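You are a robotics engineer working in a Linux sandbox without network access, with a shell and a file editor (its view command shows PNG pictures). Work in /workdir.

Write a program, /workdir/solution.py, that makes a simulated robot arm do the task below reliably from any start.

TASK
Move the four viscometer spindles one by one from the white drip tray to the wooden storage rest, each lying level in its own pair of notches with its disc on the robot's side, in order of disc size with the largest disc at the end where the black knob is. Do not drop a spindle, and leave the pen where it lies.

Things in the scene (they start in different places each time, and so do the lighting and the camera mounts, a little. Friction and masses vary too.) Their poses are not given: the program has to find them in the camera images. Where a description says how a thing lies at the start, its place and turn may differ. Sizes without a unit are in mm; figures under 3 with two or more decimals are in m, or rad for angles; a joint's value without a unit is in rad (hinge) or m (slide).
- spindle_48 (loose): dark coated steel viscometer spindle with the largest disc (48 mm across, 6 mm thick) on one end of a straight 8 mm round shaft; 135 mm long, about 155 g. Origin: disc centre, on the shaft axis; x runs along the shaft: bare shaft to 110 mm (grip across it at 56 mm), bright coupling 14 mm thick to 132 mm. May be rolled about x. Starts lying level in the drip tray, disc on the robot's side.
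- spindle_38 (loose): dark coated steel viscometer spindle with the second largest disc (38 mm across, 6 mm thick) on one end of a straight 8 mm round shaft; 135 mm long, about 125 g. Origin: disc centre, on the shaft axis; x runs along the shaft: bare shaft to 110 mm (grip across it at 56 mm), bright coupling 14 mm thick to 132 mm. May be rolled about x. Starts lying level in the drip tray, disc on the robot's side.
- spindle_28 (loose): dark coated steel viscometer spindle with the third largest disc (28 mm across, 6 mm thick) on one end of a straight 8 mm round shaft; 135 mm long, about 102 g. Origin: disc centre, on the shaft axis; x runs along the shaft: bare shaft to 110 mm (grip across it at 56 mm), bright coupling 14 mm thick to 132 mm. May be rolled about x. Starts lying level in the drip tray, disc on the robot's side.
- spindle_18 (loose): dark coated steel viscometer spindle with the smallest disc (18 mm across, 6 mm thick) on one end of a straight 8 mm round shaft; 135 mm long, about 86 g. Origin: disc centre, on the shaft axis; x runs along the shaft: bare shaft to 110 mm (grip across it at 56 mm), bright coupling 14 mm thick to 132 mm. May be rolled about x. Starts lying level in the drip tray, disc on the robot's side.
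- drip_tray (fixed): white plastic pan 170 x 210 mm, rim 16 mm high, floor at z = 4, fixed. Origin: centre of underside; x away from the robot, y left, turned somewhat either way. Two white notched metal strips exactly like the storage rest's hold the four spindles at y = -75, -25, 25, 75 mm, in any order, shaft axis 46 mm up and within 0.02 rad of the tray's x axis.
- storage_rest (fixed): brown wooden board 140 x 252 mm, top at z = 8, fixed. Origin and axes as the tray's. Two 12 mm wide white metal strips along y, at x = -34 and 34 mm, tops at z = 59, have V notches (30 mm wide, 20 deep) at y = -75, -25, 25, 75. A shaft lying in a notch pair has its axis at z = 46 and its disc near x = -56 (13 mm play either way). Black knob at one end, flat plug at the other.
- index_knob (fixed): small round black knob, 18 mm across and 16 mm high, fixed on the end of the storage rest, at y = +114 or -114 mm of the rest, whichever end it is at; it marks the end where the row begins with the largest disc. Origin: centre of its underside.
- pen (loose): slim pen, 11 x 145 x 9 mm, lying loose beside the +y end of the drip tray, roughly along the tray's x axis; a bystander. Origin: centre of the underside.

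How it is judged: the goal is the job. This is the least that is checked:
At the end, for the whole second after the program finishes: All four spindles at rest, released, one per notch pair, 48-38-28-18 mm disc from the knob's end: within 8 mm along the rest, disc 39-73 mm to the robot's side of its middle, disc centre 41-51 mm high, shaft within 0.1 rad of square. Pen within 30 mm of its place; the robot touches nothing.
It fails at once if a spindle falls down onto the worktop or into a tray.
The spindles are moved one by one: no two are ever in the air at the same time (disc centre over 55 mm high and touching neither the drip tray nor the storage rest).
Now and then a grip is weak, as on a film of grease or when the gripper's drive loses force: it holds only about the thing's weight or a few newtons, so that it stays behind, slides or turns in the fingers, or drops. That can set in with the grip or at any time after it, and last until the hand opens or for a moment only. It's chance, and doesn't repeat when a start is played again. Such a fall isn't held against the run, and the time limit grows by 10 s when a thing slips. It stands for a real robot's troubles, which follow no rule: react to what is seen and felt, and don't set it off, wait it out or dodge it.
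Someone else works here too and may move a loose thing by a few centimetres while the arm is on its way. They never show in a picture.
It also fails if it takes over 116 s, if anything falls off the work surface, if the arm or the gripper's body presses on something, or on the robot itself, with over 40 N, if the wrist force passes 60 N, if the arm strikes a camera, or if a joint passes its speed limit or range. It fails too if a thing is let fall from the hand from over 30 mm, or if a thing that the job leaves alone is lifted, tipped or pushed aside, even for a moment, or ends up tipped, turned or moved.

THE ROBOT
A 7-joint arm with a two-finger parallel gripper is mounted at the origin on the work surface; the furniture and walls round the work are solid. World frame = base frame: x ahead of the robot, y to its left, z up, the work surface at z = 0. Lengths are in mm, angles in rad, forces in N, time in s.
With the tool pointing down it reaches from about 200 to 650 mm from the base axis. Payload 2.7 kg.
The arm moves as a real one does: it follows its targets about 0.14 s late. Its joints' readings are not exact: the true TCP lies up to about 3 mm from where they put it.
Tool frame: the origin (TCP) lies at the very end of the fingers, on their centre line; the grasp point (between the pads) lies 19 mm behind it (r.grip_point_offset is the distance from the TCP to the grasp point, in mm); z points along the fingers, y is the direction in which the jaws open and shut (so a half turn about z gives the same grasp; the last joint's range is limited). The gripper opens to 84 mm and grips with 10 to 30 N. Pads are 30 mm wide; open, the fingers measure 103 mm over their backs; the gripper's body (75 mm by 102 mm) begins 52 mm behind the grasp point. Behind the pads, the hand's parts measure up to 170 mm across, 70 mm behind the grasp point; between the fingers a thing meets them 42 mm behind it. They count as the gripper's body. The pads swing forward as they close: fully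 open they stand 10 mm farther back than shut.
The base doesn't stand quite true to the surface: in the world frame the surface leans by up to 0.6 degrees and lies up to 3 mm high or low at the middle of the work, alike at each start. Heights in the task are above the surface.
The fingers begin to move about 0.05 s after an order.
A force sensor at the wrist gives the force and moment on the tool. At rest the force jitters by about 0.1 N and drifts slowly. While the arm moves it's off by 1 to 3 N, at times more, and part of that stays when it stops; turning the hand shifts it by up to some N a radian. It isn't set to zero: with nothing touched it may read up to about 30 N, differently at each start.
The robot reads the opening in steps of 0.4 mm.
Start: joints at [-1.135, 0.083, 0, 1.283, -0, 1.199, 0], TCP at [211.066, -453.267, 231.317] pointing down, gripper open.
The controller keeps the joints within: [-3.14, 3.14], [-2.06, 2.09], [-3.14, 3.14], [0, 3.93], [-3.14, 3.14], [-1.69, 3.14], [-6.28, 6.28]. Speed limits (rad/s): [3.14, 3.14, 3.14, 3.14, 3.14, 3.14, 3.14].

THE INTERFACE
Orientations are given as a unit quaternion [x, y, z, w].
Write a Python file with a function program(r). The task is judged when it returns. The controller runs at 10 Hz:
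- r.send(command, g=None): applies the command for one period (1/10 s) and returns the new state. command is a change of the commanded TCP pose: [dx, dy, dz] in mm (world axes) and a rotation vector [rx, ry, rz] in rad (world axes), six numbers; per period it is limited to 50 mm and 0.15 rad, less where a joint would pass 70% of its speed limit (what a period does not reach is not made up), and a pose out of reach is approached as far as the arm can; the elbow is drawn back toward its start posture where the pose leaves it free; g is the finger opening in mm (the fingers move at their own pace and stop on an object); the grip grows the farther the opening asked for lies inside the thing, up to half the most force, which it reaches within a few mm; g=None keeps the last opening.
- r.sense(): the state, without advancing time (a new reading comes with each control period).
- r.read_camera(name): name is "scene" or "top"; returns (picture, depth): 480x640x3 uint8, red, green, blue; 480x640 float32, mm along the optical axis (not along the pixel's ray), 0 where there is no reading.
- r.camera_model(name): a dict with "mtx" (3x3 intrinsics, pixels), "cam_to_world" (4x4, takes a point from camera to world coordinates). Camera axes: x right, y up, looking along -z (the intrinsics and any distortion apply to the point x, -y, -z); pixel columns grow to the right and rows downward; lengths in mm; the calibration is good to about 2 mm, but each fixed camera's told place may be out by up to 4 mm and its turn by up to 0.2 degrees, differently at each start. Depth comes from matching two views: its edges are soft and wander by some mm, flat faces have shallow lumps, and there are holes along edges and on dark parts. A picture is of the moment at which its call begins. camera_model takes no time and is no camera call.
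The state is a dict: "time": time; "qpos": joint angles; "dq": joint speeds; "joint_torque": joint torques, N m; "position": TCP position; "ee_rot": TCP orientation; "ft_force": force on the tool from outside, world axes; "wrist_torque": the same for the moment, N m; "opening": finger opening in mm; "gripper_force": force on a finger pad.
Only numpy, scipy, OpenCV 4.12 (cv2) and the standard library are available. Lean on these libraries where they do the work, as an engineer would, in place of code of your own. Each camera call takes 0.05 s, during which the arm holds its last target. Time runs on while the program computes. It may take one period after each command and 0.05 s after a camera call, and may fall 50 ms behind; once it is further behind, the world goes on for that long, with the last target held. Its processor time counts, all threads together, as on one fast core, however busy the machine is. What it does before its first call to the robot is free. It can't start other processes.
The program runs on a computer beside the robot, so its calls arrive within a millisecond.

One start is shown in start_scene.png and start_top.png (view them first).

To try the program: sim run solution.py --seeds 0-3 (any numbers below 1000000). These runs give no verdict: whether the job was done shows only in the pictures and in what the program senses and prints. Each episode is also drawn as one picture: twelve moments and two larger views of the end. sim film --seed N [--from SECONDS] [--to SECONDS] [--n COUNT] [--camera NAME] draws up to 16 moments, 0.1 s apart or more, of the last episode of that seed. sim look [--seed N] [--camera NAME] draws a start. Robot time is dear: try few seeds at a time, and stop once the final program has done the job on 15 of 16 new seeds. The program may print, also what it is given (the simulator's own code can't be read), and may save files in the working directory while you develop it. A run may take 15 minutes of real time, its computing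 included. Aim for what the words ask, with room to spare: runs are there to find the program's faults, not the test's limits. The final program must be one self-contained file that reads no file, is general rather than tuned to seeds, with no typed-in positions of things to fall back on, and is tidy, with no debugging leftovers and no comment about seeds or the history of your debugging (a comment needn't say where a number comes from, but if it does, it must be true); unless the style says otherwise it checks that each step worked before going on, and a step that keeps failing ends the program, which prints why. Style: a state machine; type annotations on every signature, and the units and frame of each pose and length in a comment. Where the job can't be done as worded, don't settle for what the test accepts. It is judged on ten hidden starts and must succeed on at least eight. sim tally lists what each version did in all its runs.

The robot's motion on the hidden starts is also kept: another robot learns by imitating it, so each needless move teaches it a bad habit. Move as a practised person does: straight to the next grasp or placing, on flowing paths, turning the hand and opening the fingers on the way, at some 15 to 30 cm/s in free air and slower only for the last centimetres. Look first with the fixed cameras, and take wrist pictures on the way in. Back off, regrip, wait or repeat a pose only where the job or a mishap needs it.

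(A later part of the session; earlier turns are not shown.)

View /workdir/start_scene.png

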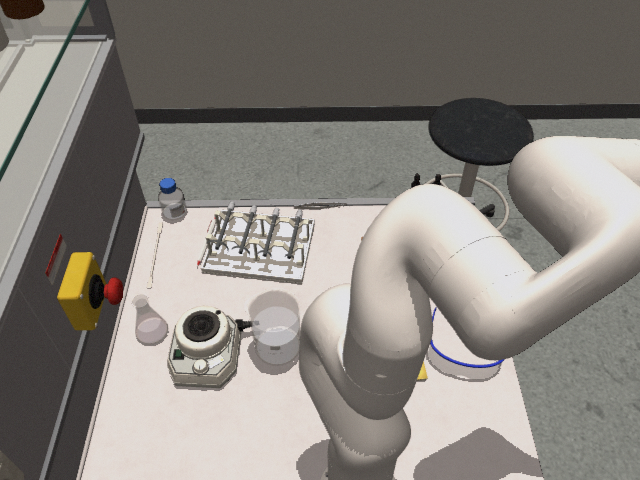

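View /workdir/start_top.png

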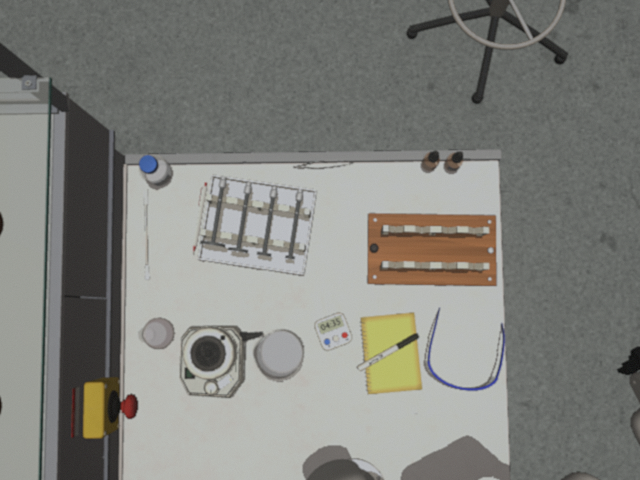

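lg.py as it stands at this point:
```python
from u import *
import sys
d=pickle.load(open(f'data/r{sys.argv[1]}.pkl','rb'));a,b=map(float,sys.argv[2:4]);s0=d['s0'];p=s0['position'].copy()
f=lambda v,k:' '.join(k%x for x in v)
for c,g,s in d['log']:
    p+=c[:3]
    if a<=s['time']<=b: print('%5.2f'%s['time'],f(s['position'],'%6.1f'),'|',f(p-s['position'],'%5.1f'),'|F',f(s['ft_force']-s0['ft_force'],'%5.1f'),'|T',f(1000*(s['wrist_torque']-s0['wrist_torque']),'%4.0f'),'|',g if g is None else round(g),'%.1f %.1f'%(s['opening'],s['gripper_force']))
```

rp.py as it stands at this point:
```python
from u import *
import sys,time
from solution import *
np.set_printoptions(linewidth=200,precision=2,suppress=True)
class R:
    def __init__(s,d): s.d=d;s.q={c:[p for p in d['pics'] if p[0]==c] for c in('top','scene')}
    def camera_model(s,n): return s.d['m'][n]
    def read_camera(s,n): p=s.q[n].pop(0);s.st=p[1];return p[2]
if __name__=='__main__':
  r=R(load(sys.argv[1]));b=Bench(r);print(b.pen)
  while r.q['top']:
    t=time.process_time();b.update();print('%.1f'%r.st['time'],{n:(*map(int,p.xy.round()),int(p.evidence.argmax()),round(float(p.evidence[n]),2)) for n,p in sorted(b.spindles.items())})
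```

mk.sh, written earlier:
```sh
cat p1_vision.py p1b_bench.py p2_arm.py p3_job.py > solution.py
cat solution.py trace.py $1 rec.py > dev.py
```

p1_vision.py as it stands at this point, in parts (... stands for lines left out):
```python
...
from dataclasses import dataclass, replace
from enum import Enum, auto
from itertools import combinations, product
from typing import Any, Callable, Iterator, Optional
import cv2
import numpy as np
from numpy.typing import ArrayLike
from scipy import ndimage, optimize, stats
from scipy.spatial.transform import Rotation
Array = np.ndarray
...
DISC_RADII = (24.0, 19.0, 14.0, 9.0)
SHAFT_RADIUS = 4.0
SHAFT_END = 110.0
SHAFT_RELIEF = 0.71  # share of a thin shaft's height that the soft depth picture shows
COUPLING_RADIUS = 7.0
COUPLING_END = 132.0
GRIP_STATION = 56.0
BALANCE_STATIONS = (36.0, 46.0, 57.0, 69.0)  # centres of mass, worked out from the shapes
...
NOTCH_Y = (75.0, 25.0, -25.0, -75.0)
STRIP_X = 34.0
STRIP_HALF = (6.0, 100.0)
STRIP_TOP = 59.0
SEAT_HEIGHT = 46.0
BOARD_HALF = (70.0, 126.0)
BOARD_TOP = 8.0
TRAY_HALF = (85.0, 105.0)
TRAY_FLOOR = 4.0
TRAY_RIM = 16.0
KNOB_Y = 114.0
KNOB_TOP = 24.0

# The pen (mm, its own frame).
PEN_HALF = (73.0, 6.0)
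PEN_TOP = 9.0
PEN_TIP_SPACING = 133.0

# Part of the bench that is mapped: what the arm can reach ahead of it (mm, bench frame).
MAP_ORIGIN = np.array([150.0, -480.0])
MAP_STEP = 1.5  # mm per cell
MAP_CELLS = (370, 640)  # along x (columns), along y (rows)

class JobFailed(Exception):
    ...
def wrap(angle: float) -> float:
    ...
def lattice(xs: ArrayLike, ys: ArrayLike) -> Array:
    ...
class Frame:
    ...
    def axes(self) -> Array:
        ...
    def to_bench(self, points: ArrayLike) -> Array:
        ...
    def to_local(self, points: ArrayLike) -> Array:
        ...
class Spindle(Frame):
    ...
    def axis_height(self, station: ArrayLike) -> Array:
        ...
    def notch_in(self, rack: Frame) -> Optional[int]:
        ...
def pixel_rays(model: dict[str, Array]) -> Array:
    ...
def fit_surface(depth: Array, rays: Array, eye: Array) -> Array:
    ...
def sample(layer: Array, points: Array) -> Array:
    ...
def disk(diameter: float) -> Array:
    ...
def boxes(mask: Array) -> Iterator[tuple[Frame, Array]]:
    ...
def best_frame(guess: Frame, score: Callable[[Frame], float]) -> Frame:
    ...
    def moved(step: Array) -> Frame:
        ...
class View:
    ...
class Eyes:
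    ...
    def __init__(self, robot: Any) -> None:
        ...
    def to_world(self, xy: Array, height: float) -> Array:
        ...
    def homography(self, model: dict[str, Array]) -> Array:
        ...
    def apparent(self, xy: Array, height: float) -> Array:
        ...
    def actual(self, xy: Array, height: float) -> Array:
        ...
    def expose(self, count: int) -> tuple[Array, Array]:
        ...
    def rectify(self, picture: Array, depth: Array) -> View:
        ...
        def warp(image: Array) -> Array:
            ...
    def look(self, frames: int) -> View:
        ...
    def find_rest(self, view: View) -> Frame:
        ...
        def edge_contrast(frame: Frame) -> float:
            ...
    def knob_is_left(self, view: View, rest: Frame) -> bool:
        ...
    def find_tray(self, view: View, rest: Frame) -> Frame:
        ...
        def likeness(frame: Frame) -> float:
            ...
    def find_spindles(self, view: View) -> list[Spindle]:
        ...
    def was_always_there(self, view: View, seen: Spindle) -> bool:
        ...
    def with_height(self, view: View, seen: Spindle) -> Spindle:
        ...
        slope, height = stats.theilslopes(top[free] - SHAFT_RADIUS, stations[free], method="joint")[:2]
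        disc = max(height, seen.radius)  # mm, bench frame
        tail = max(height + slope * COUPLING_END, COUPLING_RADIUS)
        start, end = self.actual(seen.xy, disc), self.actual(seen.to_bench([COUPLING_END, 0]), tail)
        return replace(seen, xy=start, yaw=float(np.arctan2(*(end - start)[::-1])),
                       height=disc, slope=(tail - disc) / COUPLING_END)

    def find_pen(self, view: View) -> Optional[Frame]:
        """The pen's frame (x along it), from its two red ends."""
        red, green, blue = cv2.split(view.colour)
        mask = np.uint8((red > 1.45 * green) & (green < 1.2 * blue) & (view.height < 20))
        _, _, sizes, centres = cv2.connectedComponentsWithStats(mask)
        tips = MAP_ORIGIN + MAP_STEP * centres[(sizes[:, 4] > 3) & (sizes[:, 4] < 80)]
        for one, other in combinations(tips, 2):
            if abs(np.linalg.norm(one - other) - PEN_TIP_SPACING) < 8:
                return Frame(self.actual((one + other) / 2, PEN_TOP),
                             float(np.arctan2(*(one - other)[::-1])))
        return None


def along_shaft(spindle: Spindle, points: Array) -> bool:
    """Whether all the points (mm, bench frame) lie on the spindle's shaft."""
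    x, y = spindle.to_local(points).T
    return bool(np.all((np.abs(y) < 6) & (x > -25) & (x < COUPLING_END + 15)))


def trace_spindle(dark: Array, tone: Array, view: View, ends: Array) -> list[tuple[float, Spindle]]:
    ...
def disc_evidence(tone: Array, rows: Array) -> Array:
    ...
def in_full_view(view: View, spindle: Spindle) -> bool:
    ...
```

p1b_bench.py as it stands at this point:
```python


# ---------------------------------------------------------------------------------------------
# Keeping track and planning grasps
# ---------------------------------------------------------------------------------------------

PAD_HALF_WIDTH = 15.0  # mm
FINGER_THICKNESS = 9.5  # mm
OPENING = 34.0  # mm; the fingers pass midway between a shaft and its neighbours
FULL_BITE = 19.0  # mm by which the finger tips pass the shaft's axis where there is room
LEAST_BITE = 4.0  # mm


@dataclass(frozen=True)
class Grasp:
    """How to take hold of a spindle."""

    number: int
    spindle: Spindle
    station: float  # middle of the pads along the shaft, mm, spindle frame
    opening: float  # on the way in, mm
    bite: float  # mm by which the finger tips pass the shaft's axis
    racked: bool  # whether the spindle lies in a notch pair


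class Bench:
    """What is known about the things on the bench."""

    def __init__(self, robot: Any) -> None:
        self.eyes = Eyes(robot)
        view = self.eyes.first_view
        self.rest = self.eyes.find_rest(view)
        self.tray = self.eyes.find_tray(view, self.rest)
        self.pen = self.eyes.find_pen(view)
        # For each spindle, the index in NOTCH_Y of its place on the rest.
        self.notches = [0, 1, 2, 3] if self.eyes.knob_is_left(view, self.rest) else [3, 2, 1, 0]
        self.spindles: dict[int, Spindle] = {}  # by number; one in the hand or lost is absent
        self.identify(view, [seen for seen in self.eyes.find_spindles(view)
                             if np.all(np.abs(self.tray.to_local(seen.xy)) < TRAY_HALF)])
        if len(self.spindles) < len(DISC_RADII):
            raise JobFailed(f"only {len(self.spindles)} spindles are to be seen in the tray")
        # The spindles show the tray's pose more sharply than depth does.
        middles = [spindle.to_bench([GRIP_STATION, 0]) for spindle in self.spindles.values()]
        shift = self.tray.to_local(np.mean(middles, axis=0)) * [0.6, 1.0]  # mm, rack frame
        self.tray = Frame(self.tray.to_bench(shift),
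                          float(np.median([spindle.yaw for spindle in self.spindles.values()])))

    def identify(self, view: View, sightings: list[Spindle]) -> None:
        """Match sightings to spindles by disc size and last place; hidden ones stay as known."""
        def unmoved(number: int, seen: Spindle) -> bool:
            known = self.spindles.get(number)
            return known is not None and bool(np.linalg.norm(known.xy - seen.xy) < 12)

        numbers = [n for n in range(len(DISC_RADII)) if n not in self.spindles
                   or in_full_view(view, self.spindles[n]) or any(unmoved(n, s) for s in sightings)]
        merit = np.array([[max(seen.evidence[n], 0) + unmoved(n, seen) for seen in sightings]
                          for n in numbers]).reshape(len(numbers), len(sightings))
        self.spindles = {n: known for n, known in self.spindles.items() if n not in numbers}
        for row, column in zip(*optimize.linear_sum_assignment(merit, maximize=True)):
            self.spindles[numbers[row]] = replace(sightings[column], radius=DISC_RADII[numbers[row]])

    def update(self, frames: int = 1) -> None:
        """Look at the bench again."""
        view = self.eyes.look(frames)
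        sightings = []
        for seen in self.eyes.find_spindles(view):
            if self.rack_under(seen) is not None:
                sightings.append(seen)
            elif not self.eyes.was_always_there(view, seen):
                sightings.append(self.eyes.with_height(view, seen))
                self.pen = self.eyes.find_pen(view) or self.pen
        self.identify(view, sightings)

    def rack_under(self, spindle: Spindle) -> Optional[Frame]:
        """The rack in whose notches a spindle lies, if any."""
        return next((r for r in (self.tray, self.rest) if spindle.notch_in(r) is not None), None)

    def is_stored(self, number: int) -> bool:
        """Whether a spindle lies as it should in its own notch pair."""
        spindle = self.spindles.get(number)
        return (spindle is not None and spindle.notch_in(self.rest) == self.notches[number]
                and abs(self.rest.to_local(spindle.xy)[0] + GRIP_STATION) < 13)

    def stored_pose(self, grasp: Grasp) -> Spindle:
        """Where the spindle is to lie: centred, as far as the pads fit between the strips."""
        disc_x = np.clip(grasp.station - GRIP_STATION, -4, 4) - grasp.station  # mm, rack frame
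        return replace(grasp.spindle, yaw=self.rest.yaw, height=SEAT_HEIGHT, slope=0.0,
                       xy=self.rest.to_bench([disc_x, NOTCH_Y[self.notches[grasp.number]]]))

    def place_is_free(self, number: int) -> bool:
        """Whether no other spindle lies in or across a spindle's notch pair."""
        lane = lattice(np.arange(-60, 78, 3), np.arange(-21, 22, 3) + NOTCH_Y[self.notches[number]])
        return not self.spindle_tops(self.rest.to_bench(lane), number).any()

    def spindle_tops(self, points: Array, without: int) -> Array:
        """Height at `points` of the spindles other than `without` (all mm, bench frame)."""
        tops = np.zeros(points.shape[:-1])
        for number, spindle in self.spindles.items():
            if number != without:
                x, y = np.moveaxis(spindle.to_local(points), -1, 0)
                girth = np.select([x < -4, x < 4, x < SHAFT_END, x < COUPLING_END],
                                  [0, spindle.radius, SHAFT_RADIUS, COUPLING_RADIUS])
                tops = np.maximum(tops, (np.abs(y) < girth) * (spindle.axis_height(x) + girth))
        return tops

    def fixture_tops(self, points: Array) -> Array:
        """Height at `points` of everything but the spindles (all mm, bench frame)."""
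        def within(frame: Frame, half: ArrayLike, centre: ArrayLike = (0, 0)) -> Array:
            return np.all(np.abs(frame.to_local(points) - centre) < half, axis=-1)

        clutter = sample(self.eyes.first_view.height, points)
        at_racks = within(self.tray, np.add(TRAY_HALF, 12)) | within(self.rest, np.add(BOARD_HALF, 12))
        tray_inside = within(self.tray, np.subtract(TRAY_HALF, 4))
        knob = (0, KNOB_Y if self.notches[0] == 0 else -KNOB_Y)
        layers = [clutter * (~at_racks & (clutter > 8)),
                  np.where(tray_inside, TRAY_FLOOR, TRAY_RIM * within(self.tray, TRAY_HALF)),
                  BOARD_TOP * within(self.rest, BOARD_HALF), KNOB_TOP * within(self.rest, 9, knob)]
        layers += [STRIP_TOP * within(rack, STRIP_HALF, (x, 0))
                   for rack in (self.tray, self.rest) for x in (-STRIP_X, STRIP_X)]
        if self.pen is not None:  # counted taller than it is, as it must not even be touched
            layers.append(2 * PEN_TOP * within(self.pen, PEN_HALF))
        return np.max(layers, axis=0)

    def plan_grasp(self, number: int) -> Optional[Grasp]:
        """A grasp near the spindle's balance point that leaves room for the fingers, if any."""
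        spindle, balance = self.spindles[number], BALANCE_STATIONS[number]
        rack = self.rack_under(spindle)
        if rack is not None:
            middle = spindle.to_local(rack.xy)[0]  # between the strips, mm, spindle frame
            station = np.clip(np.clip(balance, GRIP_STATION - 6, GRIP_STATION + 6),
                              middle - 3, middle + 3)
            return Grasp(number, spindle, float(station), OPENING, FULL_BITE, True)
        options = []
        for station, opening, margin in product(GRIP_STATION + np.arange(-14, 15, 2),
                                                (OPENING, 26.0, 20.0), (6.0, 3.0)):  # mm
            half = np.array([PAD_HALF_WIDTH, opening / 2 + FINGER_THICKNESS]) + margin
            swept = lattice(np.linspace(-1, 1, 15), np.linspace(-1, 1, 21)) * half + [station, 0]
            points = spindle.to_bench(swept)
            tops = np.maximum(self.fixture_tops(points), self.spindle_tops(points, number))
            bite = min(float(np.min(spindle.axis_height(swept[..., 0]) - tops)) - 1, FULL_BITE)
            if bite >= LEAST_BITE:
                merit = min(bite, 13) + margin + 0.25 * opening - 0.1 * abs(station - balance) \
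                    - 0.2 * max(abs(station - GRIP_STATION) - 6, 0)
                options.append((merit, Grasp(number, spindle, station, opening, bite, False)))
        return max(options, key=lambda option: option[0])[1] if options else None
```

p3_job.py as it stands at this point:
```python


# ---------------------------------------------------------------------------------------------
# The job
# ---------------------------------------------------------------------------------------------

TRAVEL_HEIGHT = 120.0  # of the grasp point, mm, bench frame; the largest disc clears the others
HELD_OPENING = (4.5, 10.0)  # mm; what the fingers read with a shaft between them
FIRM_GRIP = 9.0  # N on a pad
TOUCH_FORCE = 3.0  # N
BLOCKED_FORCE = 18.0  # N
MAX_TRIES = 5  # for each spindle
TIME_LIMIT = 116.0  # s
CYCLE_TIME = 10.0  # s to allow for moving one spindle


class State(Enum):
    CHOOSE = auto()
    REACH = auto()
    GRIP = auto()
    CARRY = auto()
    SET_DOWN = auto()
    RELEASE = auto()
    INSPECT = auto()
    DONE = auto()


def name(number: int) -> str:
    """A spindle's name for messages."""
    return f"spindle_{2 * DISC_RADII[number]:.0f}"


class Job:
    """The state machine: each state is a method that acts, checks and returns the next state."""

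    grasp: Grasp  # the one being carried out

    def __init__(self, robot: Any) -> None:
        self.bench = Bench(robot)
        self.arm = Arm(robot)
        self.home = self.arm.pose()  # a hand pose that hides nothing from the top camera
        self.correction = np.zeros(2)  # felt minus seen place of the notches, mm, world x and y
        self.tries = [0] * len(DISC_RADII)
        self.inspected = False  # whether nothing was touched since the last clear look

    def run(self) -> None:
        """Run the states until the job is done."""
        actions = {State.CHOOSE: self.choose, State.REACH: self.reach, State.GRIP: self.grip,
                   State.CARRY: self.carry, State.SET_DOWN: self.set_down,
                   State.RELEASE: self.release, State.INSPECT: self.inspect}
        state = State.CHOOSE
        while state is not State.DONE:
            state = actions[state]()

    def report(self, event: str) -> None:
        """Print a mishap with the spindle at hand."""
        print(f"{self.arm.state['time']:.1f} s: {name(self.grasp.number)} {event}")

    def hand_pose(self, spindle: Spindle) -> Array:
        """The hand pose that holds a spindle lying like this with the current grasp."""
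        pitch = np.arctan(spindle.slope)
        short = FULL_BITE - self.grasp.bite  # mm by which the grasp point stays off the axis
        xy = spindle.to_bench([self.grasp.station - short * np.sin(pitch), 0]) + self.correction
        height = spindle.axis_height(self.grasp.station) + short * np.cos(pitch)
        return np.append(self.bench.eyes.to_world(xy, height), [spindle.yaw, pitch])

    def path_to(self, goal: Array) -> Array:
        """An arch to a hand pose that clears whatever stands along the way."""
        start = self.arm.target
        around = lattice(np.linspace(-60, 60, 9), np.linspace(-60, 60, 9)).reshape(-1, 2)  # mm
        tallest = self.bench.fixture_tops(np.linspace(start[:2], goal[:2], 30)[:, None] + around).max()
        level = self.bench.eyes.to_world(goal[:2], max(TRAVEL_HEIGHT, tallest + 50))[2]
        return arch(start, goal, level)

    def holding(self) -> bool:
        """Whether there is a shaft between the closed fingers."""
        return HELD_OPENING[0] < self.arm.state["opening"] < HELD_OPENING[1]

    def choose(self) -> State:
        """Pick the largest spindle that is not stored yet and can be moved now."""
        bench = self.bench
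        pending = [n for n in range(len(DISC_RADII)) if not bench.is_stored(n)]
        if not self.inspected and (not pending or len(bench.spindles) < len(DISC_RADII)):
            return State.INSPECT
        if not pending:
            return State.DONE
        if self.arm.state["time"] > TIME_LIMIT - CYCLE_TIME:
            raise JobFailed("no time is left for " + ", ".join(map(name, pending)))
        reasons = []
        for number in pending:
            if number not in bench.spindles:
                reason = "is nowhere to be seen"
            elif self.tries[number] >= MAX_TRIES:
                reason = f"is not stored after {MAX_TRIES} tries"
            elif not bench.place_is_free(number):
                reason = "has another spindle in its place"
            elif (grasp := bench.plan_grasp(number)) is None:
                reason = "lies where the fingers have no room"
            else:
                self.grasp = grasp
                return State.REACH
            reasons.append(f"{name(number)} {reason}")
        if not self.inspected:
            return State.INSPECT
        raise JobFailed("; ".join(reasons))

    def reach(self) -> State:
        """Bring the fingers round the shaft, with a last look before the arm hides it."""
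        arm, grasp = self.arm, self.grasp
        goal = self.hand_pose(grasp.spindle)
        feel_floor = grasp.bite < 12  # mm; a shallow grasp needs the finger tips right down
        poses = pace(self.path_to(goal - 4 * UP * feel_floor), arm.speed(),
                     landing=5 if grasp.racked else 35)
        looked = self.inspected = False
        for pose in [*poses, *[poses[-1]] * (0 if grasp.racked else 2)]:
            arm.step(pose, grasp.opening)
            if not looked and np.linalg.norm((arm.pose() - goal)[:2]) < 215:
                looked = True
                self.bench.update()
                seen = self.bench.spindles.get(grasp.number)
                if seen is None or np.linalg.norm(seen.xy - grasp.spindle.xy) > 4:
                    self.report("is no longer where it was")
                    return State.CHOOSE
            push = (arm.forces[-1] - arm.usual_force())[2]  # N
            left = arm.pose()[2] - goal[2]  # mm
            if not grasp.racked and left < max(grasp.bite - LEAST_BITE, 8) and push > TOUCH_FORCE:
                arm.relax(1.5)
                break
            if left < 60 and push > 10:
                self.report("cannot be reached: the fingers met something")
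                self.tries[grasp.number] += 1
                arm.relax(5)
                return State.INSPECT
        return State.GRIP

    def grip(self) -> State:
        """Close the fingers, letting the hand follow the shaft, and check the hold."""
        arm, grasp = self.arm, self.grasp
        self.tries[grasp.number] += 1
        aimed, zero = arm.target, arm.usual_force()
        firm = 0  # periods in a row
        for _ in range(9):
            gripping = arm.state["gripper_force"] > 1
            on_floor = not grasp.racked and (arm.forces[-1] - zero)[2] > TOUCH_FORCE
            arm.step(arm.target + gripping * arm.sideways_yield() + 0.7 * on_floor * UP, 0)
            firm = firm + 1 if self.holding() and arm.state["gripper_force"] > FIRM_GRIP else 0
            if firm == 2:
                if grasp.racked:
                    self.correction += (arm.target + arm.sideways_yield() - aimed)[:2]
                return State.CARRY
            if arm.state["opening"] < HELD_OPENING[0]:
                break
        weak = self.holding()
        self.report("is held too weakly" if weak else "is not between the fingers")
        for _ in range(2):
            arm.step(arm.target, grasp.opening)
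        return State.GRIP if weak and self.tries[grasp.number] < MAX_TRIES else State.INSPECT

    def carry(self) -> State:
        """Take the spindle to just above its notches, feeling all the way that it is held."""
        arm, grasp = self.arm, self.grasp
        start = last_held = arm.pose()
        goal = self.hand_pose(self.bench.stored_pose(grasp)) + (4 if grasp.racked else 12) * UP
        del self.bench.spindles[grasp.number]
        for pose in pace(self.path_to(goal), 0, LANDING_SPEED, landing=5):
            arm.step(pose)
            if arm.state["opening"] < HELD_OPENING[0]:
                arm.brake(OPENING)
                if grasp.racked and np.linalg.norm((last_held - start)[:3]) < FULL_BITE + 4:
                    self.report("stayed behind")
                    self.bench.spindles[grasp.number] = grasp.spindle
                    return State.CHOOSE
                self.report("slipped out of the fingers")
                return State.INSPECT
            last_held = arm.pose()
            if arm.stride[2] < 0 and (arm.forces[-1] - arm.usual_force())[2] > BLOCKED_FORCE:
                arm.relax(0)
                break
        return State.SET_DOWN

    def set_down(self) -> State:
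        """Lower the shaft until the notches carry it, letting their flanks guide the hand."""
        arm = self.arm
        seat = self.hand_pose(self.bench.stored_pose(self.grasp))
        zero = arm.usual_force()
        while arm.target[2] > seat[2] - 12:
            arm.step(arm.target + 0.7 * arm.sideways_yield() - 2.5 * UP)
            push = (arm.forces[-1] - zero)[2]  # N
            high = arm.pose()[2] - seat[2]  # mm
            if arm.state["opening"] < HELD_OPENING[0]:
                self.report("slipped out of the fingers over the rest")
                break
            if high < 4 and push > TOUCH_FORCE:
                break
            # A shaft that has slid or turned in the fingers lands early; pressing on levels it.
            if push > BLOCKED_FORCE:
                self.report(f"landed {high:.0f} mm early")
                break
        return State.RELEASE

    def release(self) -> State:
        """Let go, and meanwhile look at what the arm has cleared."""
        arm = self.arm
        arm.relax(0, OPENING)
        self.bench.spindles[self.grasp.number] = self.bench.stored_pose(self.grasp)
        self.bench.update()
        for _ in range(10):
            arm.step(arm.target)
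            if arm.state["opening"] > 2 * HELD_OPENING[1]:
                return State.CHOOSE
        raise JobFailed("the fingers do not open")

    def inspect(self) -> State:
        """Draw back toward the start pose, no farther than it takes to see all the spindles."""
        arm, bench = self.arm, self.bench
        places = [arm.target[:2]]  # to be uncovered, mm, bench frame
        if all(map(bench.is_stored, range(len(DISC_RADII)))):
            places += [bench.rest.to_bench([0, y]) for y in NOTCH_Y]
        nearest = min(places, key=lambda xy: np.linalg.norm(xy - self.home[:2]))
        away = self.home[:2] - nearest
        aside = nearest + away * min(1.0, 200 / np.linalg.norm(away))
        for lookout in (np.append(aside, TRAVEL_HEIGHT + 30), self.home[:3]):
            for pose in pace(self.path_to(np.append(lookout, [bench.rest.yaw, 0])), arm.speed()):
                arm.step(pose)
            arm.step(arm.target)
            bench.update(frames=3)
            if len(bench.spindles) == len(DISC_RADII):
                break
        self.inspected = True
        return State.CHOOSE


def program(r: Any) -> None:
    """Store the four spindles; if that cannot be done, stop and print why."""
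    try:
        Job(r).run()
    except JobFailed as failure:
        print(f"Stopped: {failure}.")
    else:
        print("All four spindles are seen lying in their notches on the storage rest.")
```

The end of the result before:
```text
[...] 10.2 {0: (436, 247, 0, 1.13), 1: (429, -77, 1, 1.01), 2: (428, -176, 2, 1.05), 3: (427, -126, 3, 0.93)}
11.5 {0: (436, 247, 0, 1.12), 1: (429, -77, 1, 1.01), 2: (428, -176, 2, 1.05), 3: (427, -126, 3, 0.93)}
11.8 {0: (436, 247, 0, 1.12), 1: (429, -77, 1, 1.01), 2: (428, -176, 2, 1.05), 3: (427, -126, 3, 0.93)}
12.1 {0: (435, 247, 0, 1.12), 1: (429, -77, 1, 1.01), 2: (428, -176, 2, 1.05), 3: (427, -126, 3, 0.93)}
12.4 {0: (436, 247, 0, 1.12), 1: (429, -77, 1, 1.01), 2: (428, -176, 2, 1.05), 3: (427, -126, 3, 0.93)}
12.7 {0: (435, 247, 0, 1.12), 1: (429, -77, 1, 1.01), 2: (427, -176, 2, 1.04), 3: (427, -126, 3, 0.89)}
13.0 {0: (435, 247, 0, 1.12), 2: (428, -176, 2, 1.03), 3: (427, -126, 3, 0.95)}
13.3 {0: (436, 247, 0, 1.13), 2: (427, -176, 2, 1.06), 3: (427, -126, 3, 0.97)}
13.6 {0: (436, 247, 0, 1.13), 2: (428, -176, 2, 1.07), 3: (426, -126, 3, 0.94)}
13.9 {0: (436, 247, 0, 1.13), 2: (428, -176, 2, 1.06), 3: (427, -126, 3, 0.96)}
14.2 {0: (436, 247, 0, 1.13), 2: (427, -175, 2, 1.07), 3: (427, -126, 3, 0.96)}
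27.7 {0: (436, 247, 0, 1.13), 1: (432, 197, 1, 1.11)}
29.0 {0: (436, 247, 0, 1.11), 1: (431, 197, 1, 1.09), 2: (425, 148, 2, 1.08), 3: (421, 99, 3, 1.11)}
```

```bash
cd /workdir; sh mk.sh; sim run dev.py --seeds 2-7
```

```text
seed 2: ran (24.85 s, 0.3 s of it while the program computed)
  peaks (forces smoothed over 0.04 s; joint_speed as a share of its limit): {'wrist_N': 14.1, 'joint_speed': 0.22}
  printed:
    data/r55547.pkl
    corr [-0.  -0.1] pen None notch 3 end {0: (-57.0, -74.7, 0.0, 0), 1: (-56.2, -24.7, 0.0, 1), 2: (-55.5, 25.3, 0.0, 2), 3: (-54.7, 75.5, -0.0, 3)}
    All four spindles are seen lying in their notches on the storage rest.
seed 3: ran (22.98 s, 0.23 s of it while the program computed)
  peaks (forces smoothed over 0.04 s; joint_speed as a share of its limit): {'wrist_N': 7.41, 'joint_speed': 0.24}
  printed:
    data/r58544.pkl
    corr [-0.   1.5] pen [ 12. 115.] notch 0 end {0: (-53.2, 74.3, 0.0, 0), 1: (-53.9, 24.3, 0.0, 1), 2: (-56.3, -25.1, -0.01, 2), 3: (-56.2, -74.6, -0.0, 3)}
    All four spindles are seen lying in their notches on the storage rest.
seed 4: ran (25.17 s, 0.23 s of it while the program computed)
  peaks (forces smoothed over 0.04 s; joint_speed as a share of its limit): {'wrist_N': 5.95, 'joint_speed': 0.23}
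  printed:
    data/r85455.pkl
    corr [0.3 1.8] pen [  4. 115.] notch 3 end {0: (-58.0, -74.0, -0.0, 0), 1: (-56.1, -24.4, 0.01, 1), 2: (-58.1, 25.5, -0.0, 2), 3: (-57.5, 75.0, 0.0, 3)}
    All four spindles are seen lying in their notches on the storage rest.
seed 5: ran (23.65 s, 0.2 s of it while the program computed)
  peaks (forces smoothed over 0.04 s; joint_speed as a share of its limit): {'wrist_N': 7.21, 'joint_speed': 0.22}
  printed:
    data/r23939.pkl
    corr [-0.1 -1.1] pen None notch 0 end {0: (-52.8, 75.1, -0.0, 0), 1: (-54.3, 25.8, -0.0, 1), 2: (-54.7, -23.9, -0.0, 2), 3: (-56.8, -73.7, -0.0, 3)}
    All four spindles are seen lying in their notches on the storage rest.
seed 6: ran (25.17 s, 0.23 s of it while the program computed)
  peaks (forces smoothed over 0.04 s; joint_speed as a share of its limit): {'wrist_N': 19.63, 'joint_speed': 0.23}
  printed:
    data/r15151.pkl
    corr [0.1 3.3] pen [  2. 115.] notch 3 end {0: (-51.7, -74.6, 0.01, 0), 1: (-55.1, -24.5, 0.0, 1), 2: (-55.8, 25.7, 0.0, 2), 3: (-54.4, 75.6, -0.0, 3)}
    All four spindles are seen lying in their notches on the storage rest.
seed 7: ran (24.28 s, 0.23 s of it while the program computed)
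  peaks (forces smoothed over 0.04 s; joint_speed as a share of its limit): {'wrist_N': 6.32, 'joint_speed': 0.2}
  printed:
    data/r86863.pkl
    corr [-0.1 -1.1] pen [-123.  107.] notch 0 end {0: (-54.9, 74.5, 0.0, 0), 1: (-56.5, 25.2, -0.01, 1), 2: (-56.3, -24.5, -0.01, 2), 3: (-57.0, -74.6, -0.0, 3)}
    All four spindles are seen lying in their notches on the storage rest.
seed 2 drawn, picture: /workdir/pics/film_15_2.png
seed 3 drawn, picture: /workdir/pics/film_15_3.png
seed 4 drawn, picture: /workdir/pics/film_15_4.png
seed 5 drawn, picture: /workdir/pics/film_15_5.png
seed 6 drawn, picture: /workdir/pics/film_15_6.png
seed 7 drawn, picture: /workdir/pics/film_15_7.png
6 run
```

```bash
cd /workdir; python3 lg.py 15151 2.8 7.8; echo; python3 lg.py 55547 3 26 | awk '{if (($10>4||$10<-4||$11>4||$11<-4||$12>4)) print}'; cat > t3.py <<'E'
from rp import *
import glob
L=[]
for f in sorted(glob.glob('data/r*.pkl')):
    r=R(load(f[6:-4]));b=Bench(r);v=b.eyes.first_view
    L.append(cv2.resize(sample(v.colour,b.tray.to_bench(lattice(np.arange(-100,100),np.arange(90,150))))[...,::-1].astype('u1'),None,fx=4,fy=4))
cv2.imwrite('pics/a.png',np.hstack(L))
E
python3 t3.py
```

View /workdir/pics/a.png

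```text
 2.85  425.4   95.2  113.0 |  11.0  30.0 -10.1 |F  -1.4  -0.2   0.3 |T  -46   -4  -45 | 34 34.0 0.0
 2.95  434.6  118.0  104.8 |   9.3  26.2 -17.6 |F  -2.1  -0.4  -1.2 |T  -40   -9  -58 | 34 34.0 0.0
 3.05  442.4  137.6   91.3 |   5.6  17.3 -25.5 |F  -0.2   1.7   1.4 |T  -20  -22  -51 | 34 34.0 0.0
 3.15  447.2  150.5   72.1 |   1.7   6.7 -27.5 |F  -0.0   3.8   1.2 |T  -17  -28  -37 | 34 34.0 0.0
 3.25  448.6  155.8   51.7 |   0.3   1.4 -19.8 |F  -1.2   0.8   0.5 |T  -39  -28  -37 | 34 34.0 0.0
 3.35  448.3  156.9   36.8 |   0.7   0.3  -8.9 |F  -0.1   1.2   0.3 |T  -54  -12  -44 | 34 34.0 0.0
 3.45  448.1  157.1   29.4 |   0.8   0.2  -3.5 |F  -0.5   0.4   0.5 |T  -68    3  -39 | 34 34.0 0.0
 3.55  448.4  157.2   26.6 |   0.5   0.1  -0.6 |F  -0.4  -0.7  -0.6 |T  -56  -13  -45 | 0 28.2 0.0
 3.65  448.6  157.2   25.9 |   0.3   0.0   0.1 |F  -1.8   3.5   0.6 |T  739  112  -69 | 0 13.2 2.8
 3.75  449.1  158.8   26.4 |  -0.2  -1.6  -0.5 |F  -0.2   3.6   1.0 |T  580  -20 -121 | 0 7.0 18.2
 3.85  449.2  158.9   26.4 |  -0.2  -0.1  -0.5 |F  -0.5   2.7   1.0 |T  365   18 -109 | 0 7.0 18.1
 3.95  448.9  159.0   26.7 |   0.1  -0.2   3.8 |F  -0.0   0.7  -1.5 |T   10  -39  -54 | None 7.0 17.8
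 4.05  448.2  158.6   30.1 |   0.7   0.2  13.5 |F  -0.9  -0.2  -2.0 |T  -90  -29  -29 | None 7.0 17.7
 4.15  448.0  158.0   40.8 |   1.1  -1.7  24.5 |F   0.4   0.7  -3.2 |T  -39  -37  -39 | None 7.0 17.7
 4.25  448.6  155.5   58.8 |   1.4 -10.2  26.2 |F   0.6   1.3  -1.4 |T   -3  -36  -44 | None 7.0 17.7
 4.35  449.9  146.8   78.2 |   1.5 -21.9  19.4 |F  -0.0   2.8  -0.2 |T    2  -46  -41 | None 7.0 17.7
 4.45  451.6  129.6   92.7 |   1.6 -31.7  10.0 |F  -0.1   3.2  -0.3 |T    5  -43  -49 | None 7.0 17.7
 4.55  453.6  105.2  100.2 |   1.6 -35.0   2.7 |F  -2.1   0.3  -0.9 |T  -28  -33  -39 | None 7.0 17.7
 4.65  455.4   78.0  102.5 |   1.7 -35.4   0.4 |F  -1.4  -0.4  -0.1 |T  -40  -50  -48 | None 7.0 17.7
 4.75  457.1   50.3  102.7 |   2.0 -35.4   0.1 |F   0.2  -0.3  -0.4 |T  -56  -34  -48 | None 7.0 17.7
 4.85  458.9   22.7  102.7 |   2.1 -35.4   0.2 |F  -0.0   0.4  -1.6 |T  -64  -27  -49 | None 7.0 17.7
 4.95  460.8   -4.9  102.6 |   2.2 -35.4   0.3 |F  -0.7   0.5  -1.2 |T  -48  -33  -47 | None 7.0 17.7
 5.05  462.7  -32.5  102.6 |   2.2 -35.5   0.3 |F  -0.7  -0.4  -0.3 |T  -54  -29  -42 | None 7.0 17.7
 5.15  464.7  -60.1  102.6 |   2.2 -35.5  -0.0 |F   0.8   0.3  -1.9 |T  -59  -40  -55 | None 7.0 17.7
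 5.25  466.8  -87.7  101.9 |   2.0 -35.1  -4.3 |F  -1.4   0.0  -2.7 |T  -59  -50  -65 | None 7.0 17.7
 5.35  468.9 -114.3   98.0 |   1.2 -28.6 -12.4 |F   1.6  -0.5  -2.3 |T -105  -29  -49 | None 7.0 17.7
 5.45  470.5 -136.1   88.0 |   0.4 -17.1 -20.9 |F   1.2  -1.1  -0.4 |T -121  -42  -58 | None 7.0 17.7
 5.55  471.1 -149.3   71.9 |  -0.1  -5.5 -24.1 |F   0.3  -1.5   2.0 |T -130  -41  -39 | None 7.0 17.7
 5.65  470.7 -154.0   53.8 |   0.4  -0.8 -16.5 |F  -0.4   0.7  -1.1 |T  -90  -33  -40 | None 7.0 17.7
 5.75  470.1 -154.7   40.9 |   0.9  -0.1  -8.0 |F  -1.5   0.2  -1.3 |T  -64  -25  -50 | None 7.0 17.7
 5.85  470.1 -154.6   34.0 |   0.9  -0.2  -3.6 |F  -0.9  -0.3  -1.5 |T  -53  -41  -47 | None 7.0 17.7
 5.95  470.4 -154.5   30.6 |   0.7  -0.1  -2.7 |F  -0.3   0.4  -0.8 |T  -45  -26  -55 | None 7.0 17.7
 6.05  470.6 -154.6   28.1 |   0.4  -0.0  -2.7 |F  -1.0  -1.2   0.8 |T -314   26  -42 | None 7.0 18.1
 6.15  472.0 -154.9   27.5 |  -1.0   0.3  -4.6 |F  -5.6   2.8  17.1 |T  360  831 -105 | None 7.0 20.4
 6.25  472.7 -154.8   26.7 |  -0.8   0.0   0.8 |F  -0.5   0.3   0.9 |T  -51  -21  -42 | 34 12.8 0.0
 6.40  471.9 -154.8   27.1 |   0.0  -0.0   0.4 |F  -0.7   0.2   0.1 |T  -47    1  -43 | None 33.7 0.0
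 6.50  471.9 -154.8   27.9 |   0.1  -0.0   3.9 |F  -0.7   0.1  -0.4 |T  -53  -17  -50 | 34 34.0 0.0
 6.60  471.5 -154.7   31.6 |   0.5  -0.2  12.8 |F  -0.6  -1.2  -1.3 |T  -56  -18  -39 | 34 34.0 0.0
 6.70  471.2 -154.3   41.9 |   0.6   1.8  23.1 |F  -0.9   0.9  -1.9 |T  -83  -22  -25 | 34 34.0 0.0
 6.80  471.4 -152.0   59.1 |  -0.2  10.4  23.9 |F   0.5  -0.5   1.7 |T  -85  -27  -48 | 34 34.0 0.0
 6.90  471.4 -143.4   77.0 |  -1.5  22.1  17.6 |F  -0.4  -2.8   0.6 |T -106  -33  -48 | 34 34.0 0.0
 7.00  471.0 -126.1   90.5 |  -2.6  31.4   8.7 |F  -1.3  -1.2   1.1 |T -103  -11  -48 | 34 34.0 0.0
 7.10  469.9 -102.0   97.4 |  -3.0  34.3   2.1 |F  -1.4   0.9   1.4 |T  -75   -1  -39 | 34 34.0 0.0
 7.20  468.3  -75.2   99.5 |  -3.0  34.7   0.0 |F   0.9  -0.4  -0.9 |T  -49  -27  -43 | 34 34.0 0.0
 7.30  466.5  -48.0   99.7 |  -2.7  34.6  -0.2 |F   0.1   0.3   2.9 |T  -48   -9  -44 | 34 34.0 0.0
 7.40  464.8  -20.9   99.6 |  -2.6  34.5  -0.1 |F   0.3   1.2   2.0 |T  -67  -30  -41 | 34 34.0 0.0
 7.50  463.2    6.1   99.6 |  -2.6  34.5  -0.1 |F  -0.0  -1.3  -1.4 |T  -66    3  -43 | 34 34.0 0.0
 7.65  461.0   39.6   99.6 |  -1.9  28.2  -0.0 |F  -0.2  -0.4  -0.8 |T  -87  -14  -40 | 34 34.0 0.0
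 7.75  459.9   61.3   99.5 |  -2.4  33.5  -0.0 |F   0.1  -0.9   0.4 |T  -80  -23  -41 | 34 34.0 0.0

17.00  519.9  -88.8   28.4 |  -0.2   0.8  -3.7 |F  -4.7  -0.7  13.7 |T   56  921  -20 | None 7.0 18.2
21.00  528.7  -39.4   27.7 |   0.0   0.3  -3.4 |F  -4.1   0.6  12.4 |T  200  806  -39 | None 7.0 18.1
```

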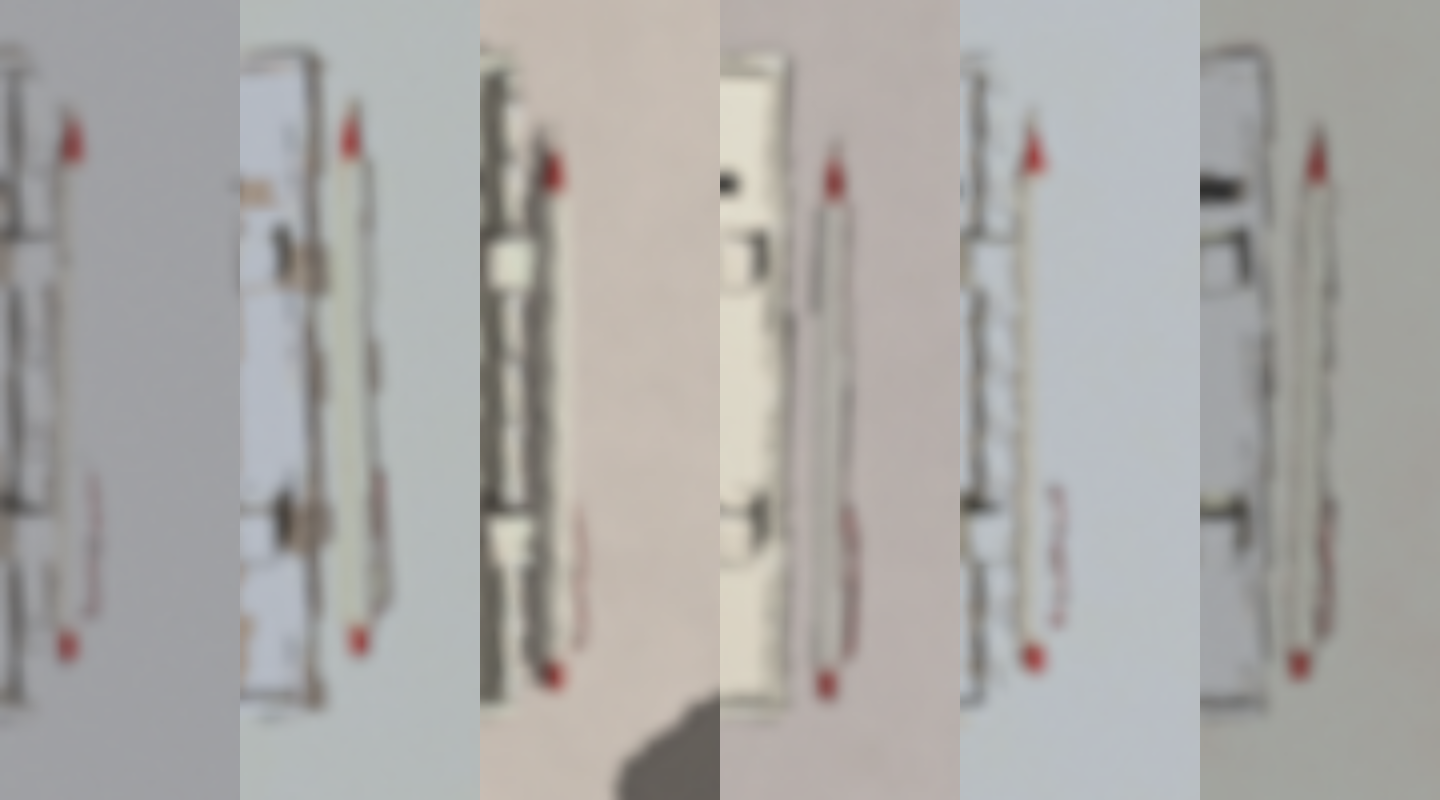

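```bash
cd /workdir; python3 - <<'E'
s=open('p1_vision.py').read()
s=s.replace("PEN_TIP_SPACING = 133.0","PEN_TIP_SPACING = 126.0").replace("PEN_HALF = (73.0, 6.0)","PEN_HALF = (76.0, 9.0)  # with its clip")
a=s.index("    def find_pen");b=s.index("def along_shaft")
s=s[:a]+'''    def find_pen(self, view: View, tray: Frame) -> Optional[Frame]:
        """The frame (x along it) of the pen near the tray's +y end, from its two red ends."""
        red, green, blue = cv2.split(view.colour)
        mask = np.uint8((red > 1.45 * green) & (green < 1.3 * blue) & (view.height < 20))
        _, _, sizes, centres = cv2.connectedComponentsWithStats(mask)
        small = (sizes[:, cv2.CC_STAT_AREA] > 3) & (sizes[:, cv2.CC_STAT_AREA] < 80)
        tips = self.actual(MAP_ORIGIN + MAP_STEP * centres[small], PEN_TOP)
        for one, other in combinations(tips, 2):
            middle = (one + other) / 2
            if (abs(np.linalg.norm(one - other) - PEN_TIP_SPACING) < 8
                    and np.linalg.norm(tray.to_local(middle) - [0, TRAY_HALF[1]]) < 70):
                return Frame(middle, float(np.arctan2(*(one - other)[::-1])))
        return None


'''+s[b:]
s=s.replace("PEN_TIP_SPACING = 126.0","PEN_TIP_SPACING = 129.0")
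open('p1_vision.py','w').write(s)
s=open('p1b_bench.py').read().replace("find_pen(view)","find_pen(view, self.tray)");open('p1b_bench.py','w').write(s)
s=open('p3_job.py').read()
s=s.replace('''            arm.step(arm.target + 0.7 * arm.sideways_yield() - 2.5 * UP)
''','''            sink = 2.5 if arm.target[2] > seat[2] + 3 else 1.2  # mm
            arm.step(arm.target + 0.7 * arm.sideways_yield() - sink * UP)
''').replace("TOUCH_FORCE = 3.0","TOUCH_FORCE = 2.5")
open('p3_job.py','w').write(s)
E
cat > h_drop.py <<'E'

# test harness: lets one spindle go at a random place of one carry
_carry=Job.carry
def _carry2(s):
    if not hasattr(s,'_rng'):
        s._rng=np.random.default_rng(int(abs(s.bench.eyes.eye).sum()*1e4));s._n=s._rng.integers(4);s._f=s._rng.uniform(.1,.9)
    if s.grasp.number!=s._n: return _carry(s)
    s._n=-1;st=s.arm.step;a=s.arm.target[:2].copy();D=np.linalg.norm(s.bench.stored_pose(s.grasp).to_bench([56,0])-a);k=[0]
    def step(p,o=None):
        if np.linalg.norm(s.arm.pose()[:2]-a)>s._f*D and k[0]<2:
            o=(11,0)[k[0]];k[0]+=1
        st(p,o)
    s.arm.step=step
    try: return _carry(s)
    finally: s.arm.step=st
Job.carry=_carry2
E
sh mk.sh h_drop.py; cp dev.py dev_drop.py; sim run dev_drop.py --seeds 10-13
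```

```text
seed 10: ran (31.35 s, 0.3 s of it while the program computed)
  peaks (forces smoothed over 0.04 s; joint_speed as a share of its limit): {'wrist_N': 34.5, 'joint_speed': 0.28}
  printed:
    data/r54748.pkl
    12.4 s: spindle_38 slipped out of the fingers
      plan 1 [ 427. -120.] yaw 0.37 h 65.2 slope -0.22 [-0.28  1.04  0.71  0.11] (42.0, 26.0, 19.0)
    corr [-0.2 -1.5] pen [ -4. 114.] notch 3 end {0: (-57.2, -74.9, -0.0, 0), 1: (-51.6, -24.9, -0.0, 1), 2: (-55.9, 25.0, -0.0, 2), 3: (-55.7, 74.9, 0.0, 3)}
    All four spindles are seen lying in their notches on the storage rest.
seed 11: ran (36.02 s, 0.52 s of it while the program computed)
  peaks (forces smoothed over 0.04 s; joint_speed as a share of its limit): {'wrist_N': 18.33, 'joint_speed': 0.22}
  printed:
    data/r30195.pkl
    20.9 s: spindle_18 slipped out of the fingers
      plan 3 [413. -11.] yaw -0.11 h 14.2 slope 0.04 [-0.55 -0.54 -0.48  1.06] (62.0, 34.0, 6.8)
    23.9 s: spindle_18 cannot be reached: the fingers met something
      plan 3 [413. -11.] yaw -0.11 h 12.3 slope 0.06 [-0.55 -0.53 -0.47  1.06] (62.0, 34.0, 5.7)
    26.8 s: spindle_18 cannot be reached: the fingers met something
      plan 3 [413. -11.] yaw -0.12 h 16.9 slope -0.02 [-0.56 -0.54 -0.48  1.05] (62.0, 34.0, 6.3)
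    29.6 s: spindle_18 cannot be reached: the fingers met something
      plan 3 [413. -11.] yaw -0.12 h 15.7 slope -0.01 [-0.55 -0.53 -0.48  1.06] (62.0, 34.0, 6.3)
    32.5 s: spindle_18 cannot be reached: the fingers met something
    corr [0.5 3.4] pen [ 10. 115.] notch 3 end {0: (-54.5, -74.6, 0.0, 0), 1: (-55.8, -24.6, 0.0, 1), 2: (-56.7, 25.4, -0.0, 2), 3: (-68.2, 104.2, 0.0, 3)}
    Stopped: spindle_18 is not stored after 5 tries.
seed 12: ran (46.04 s, 0.59 s of it while the program computed)
  peaks (forces smoothed over 0.04 s; joint_speed as a share of its limit): {'wrist_N': 26.91, 'joint_speed': 0.48}
  printed:
    data/r26553.pkl
    5.0 s: spindle_48 slipped out of the fingers
    32.3 s: spindle_18 landed 9 mm early
      plan 0 [448. 128.] yaw -2.74 h 33.3 slope -0.20 [ 1.16  0.27  0.16 -0.19] (50.0, 34.0, 11.4)
    corr [-0.3 -2.9] pen [ -4. 116.] notch 0 end {0: (-57.1, 74.9, -0.0, 0), 1: (-54.6, 25.0, 0.0, 1), 2: (-55.3, -24.8, 0.0, 2), 3: (-52.6, -74.6, 0.0, 3)}
    All four spindles are seen lying in their notches on the storage rest.
seed 13: ran (23.44 s, 0.24 s of it while the program computed)
  peaks (forces smoothed over 0.04 s; joint_speed as a share of its limit): {'wrist_N': 8.17, 'joint_speed': 0.22}
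  printed:
    data/r95650.pkl
    20.4 s: spindle_18 slipped out of the fingers
      plan 3 [470. -15.] yaw 0.37 h 9.0 slope -0.02 [-0.15  0.28  0.18  0.95] None
    corr [-0.1 -1.3] pen [  4. 115.] notch 0 end {0: (-54.9, 74.9, -0.01, 0), 1: (-54.3, 24.5, 0.0, 1), 2: (-54.7, -24.6, -0.0, 2), 3: (-20.6, -203.3, 0.53, 3)}
    Stopped: spindle_18 lies where the fingers have no room.
seed 10 drawn, picture: /workdir/pics/film_19_10.png
seed 11 drawn, picture: /workdir/pics/film_19_11.png
seed 12 drawn, picture: /workdir/pics/film_19_12.png
seed 13 drawn, picture: /workdir/pics/film_19_13.png
4 run
```

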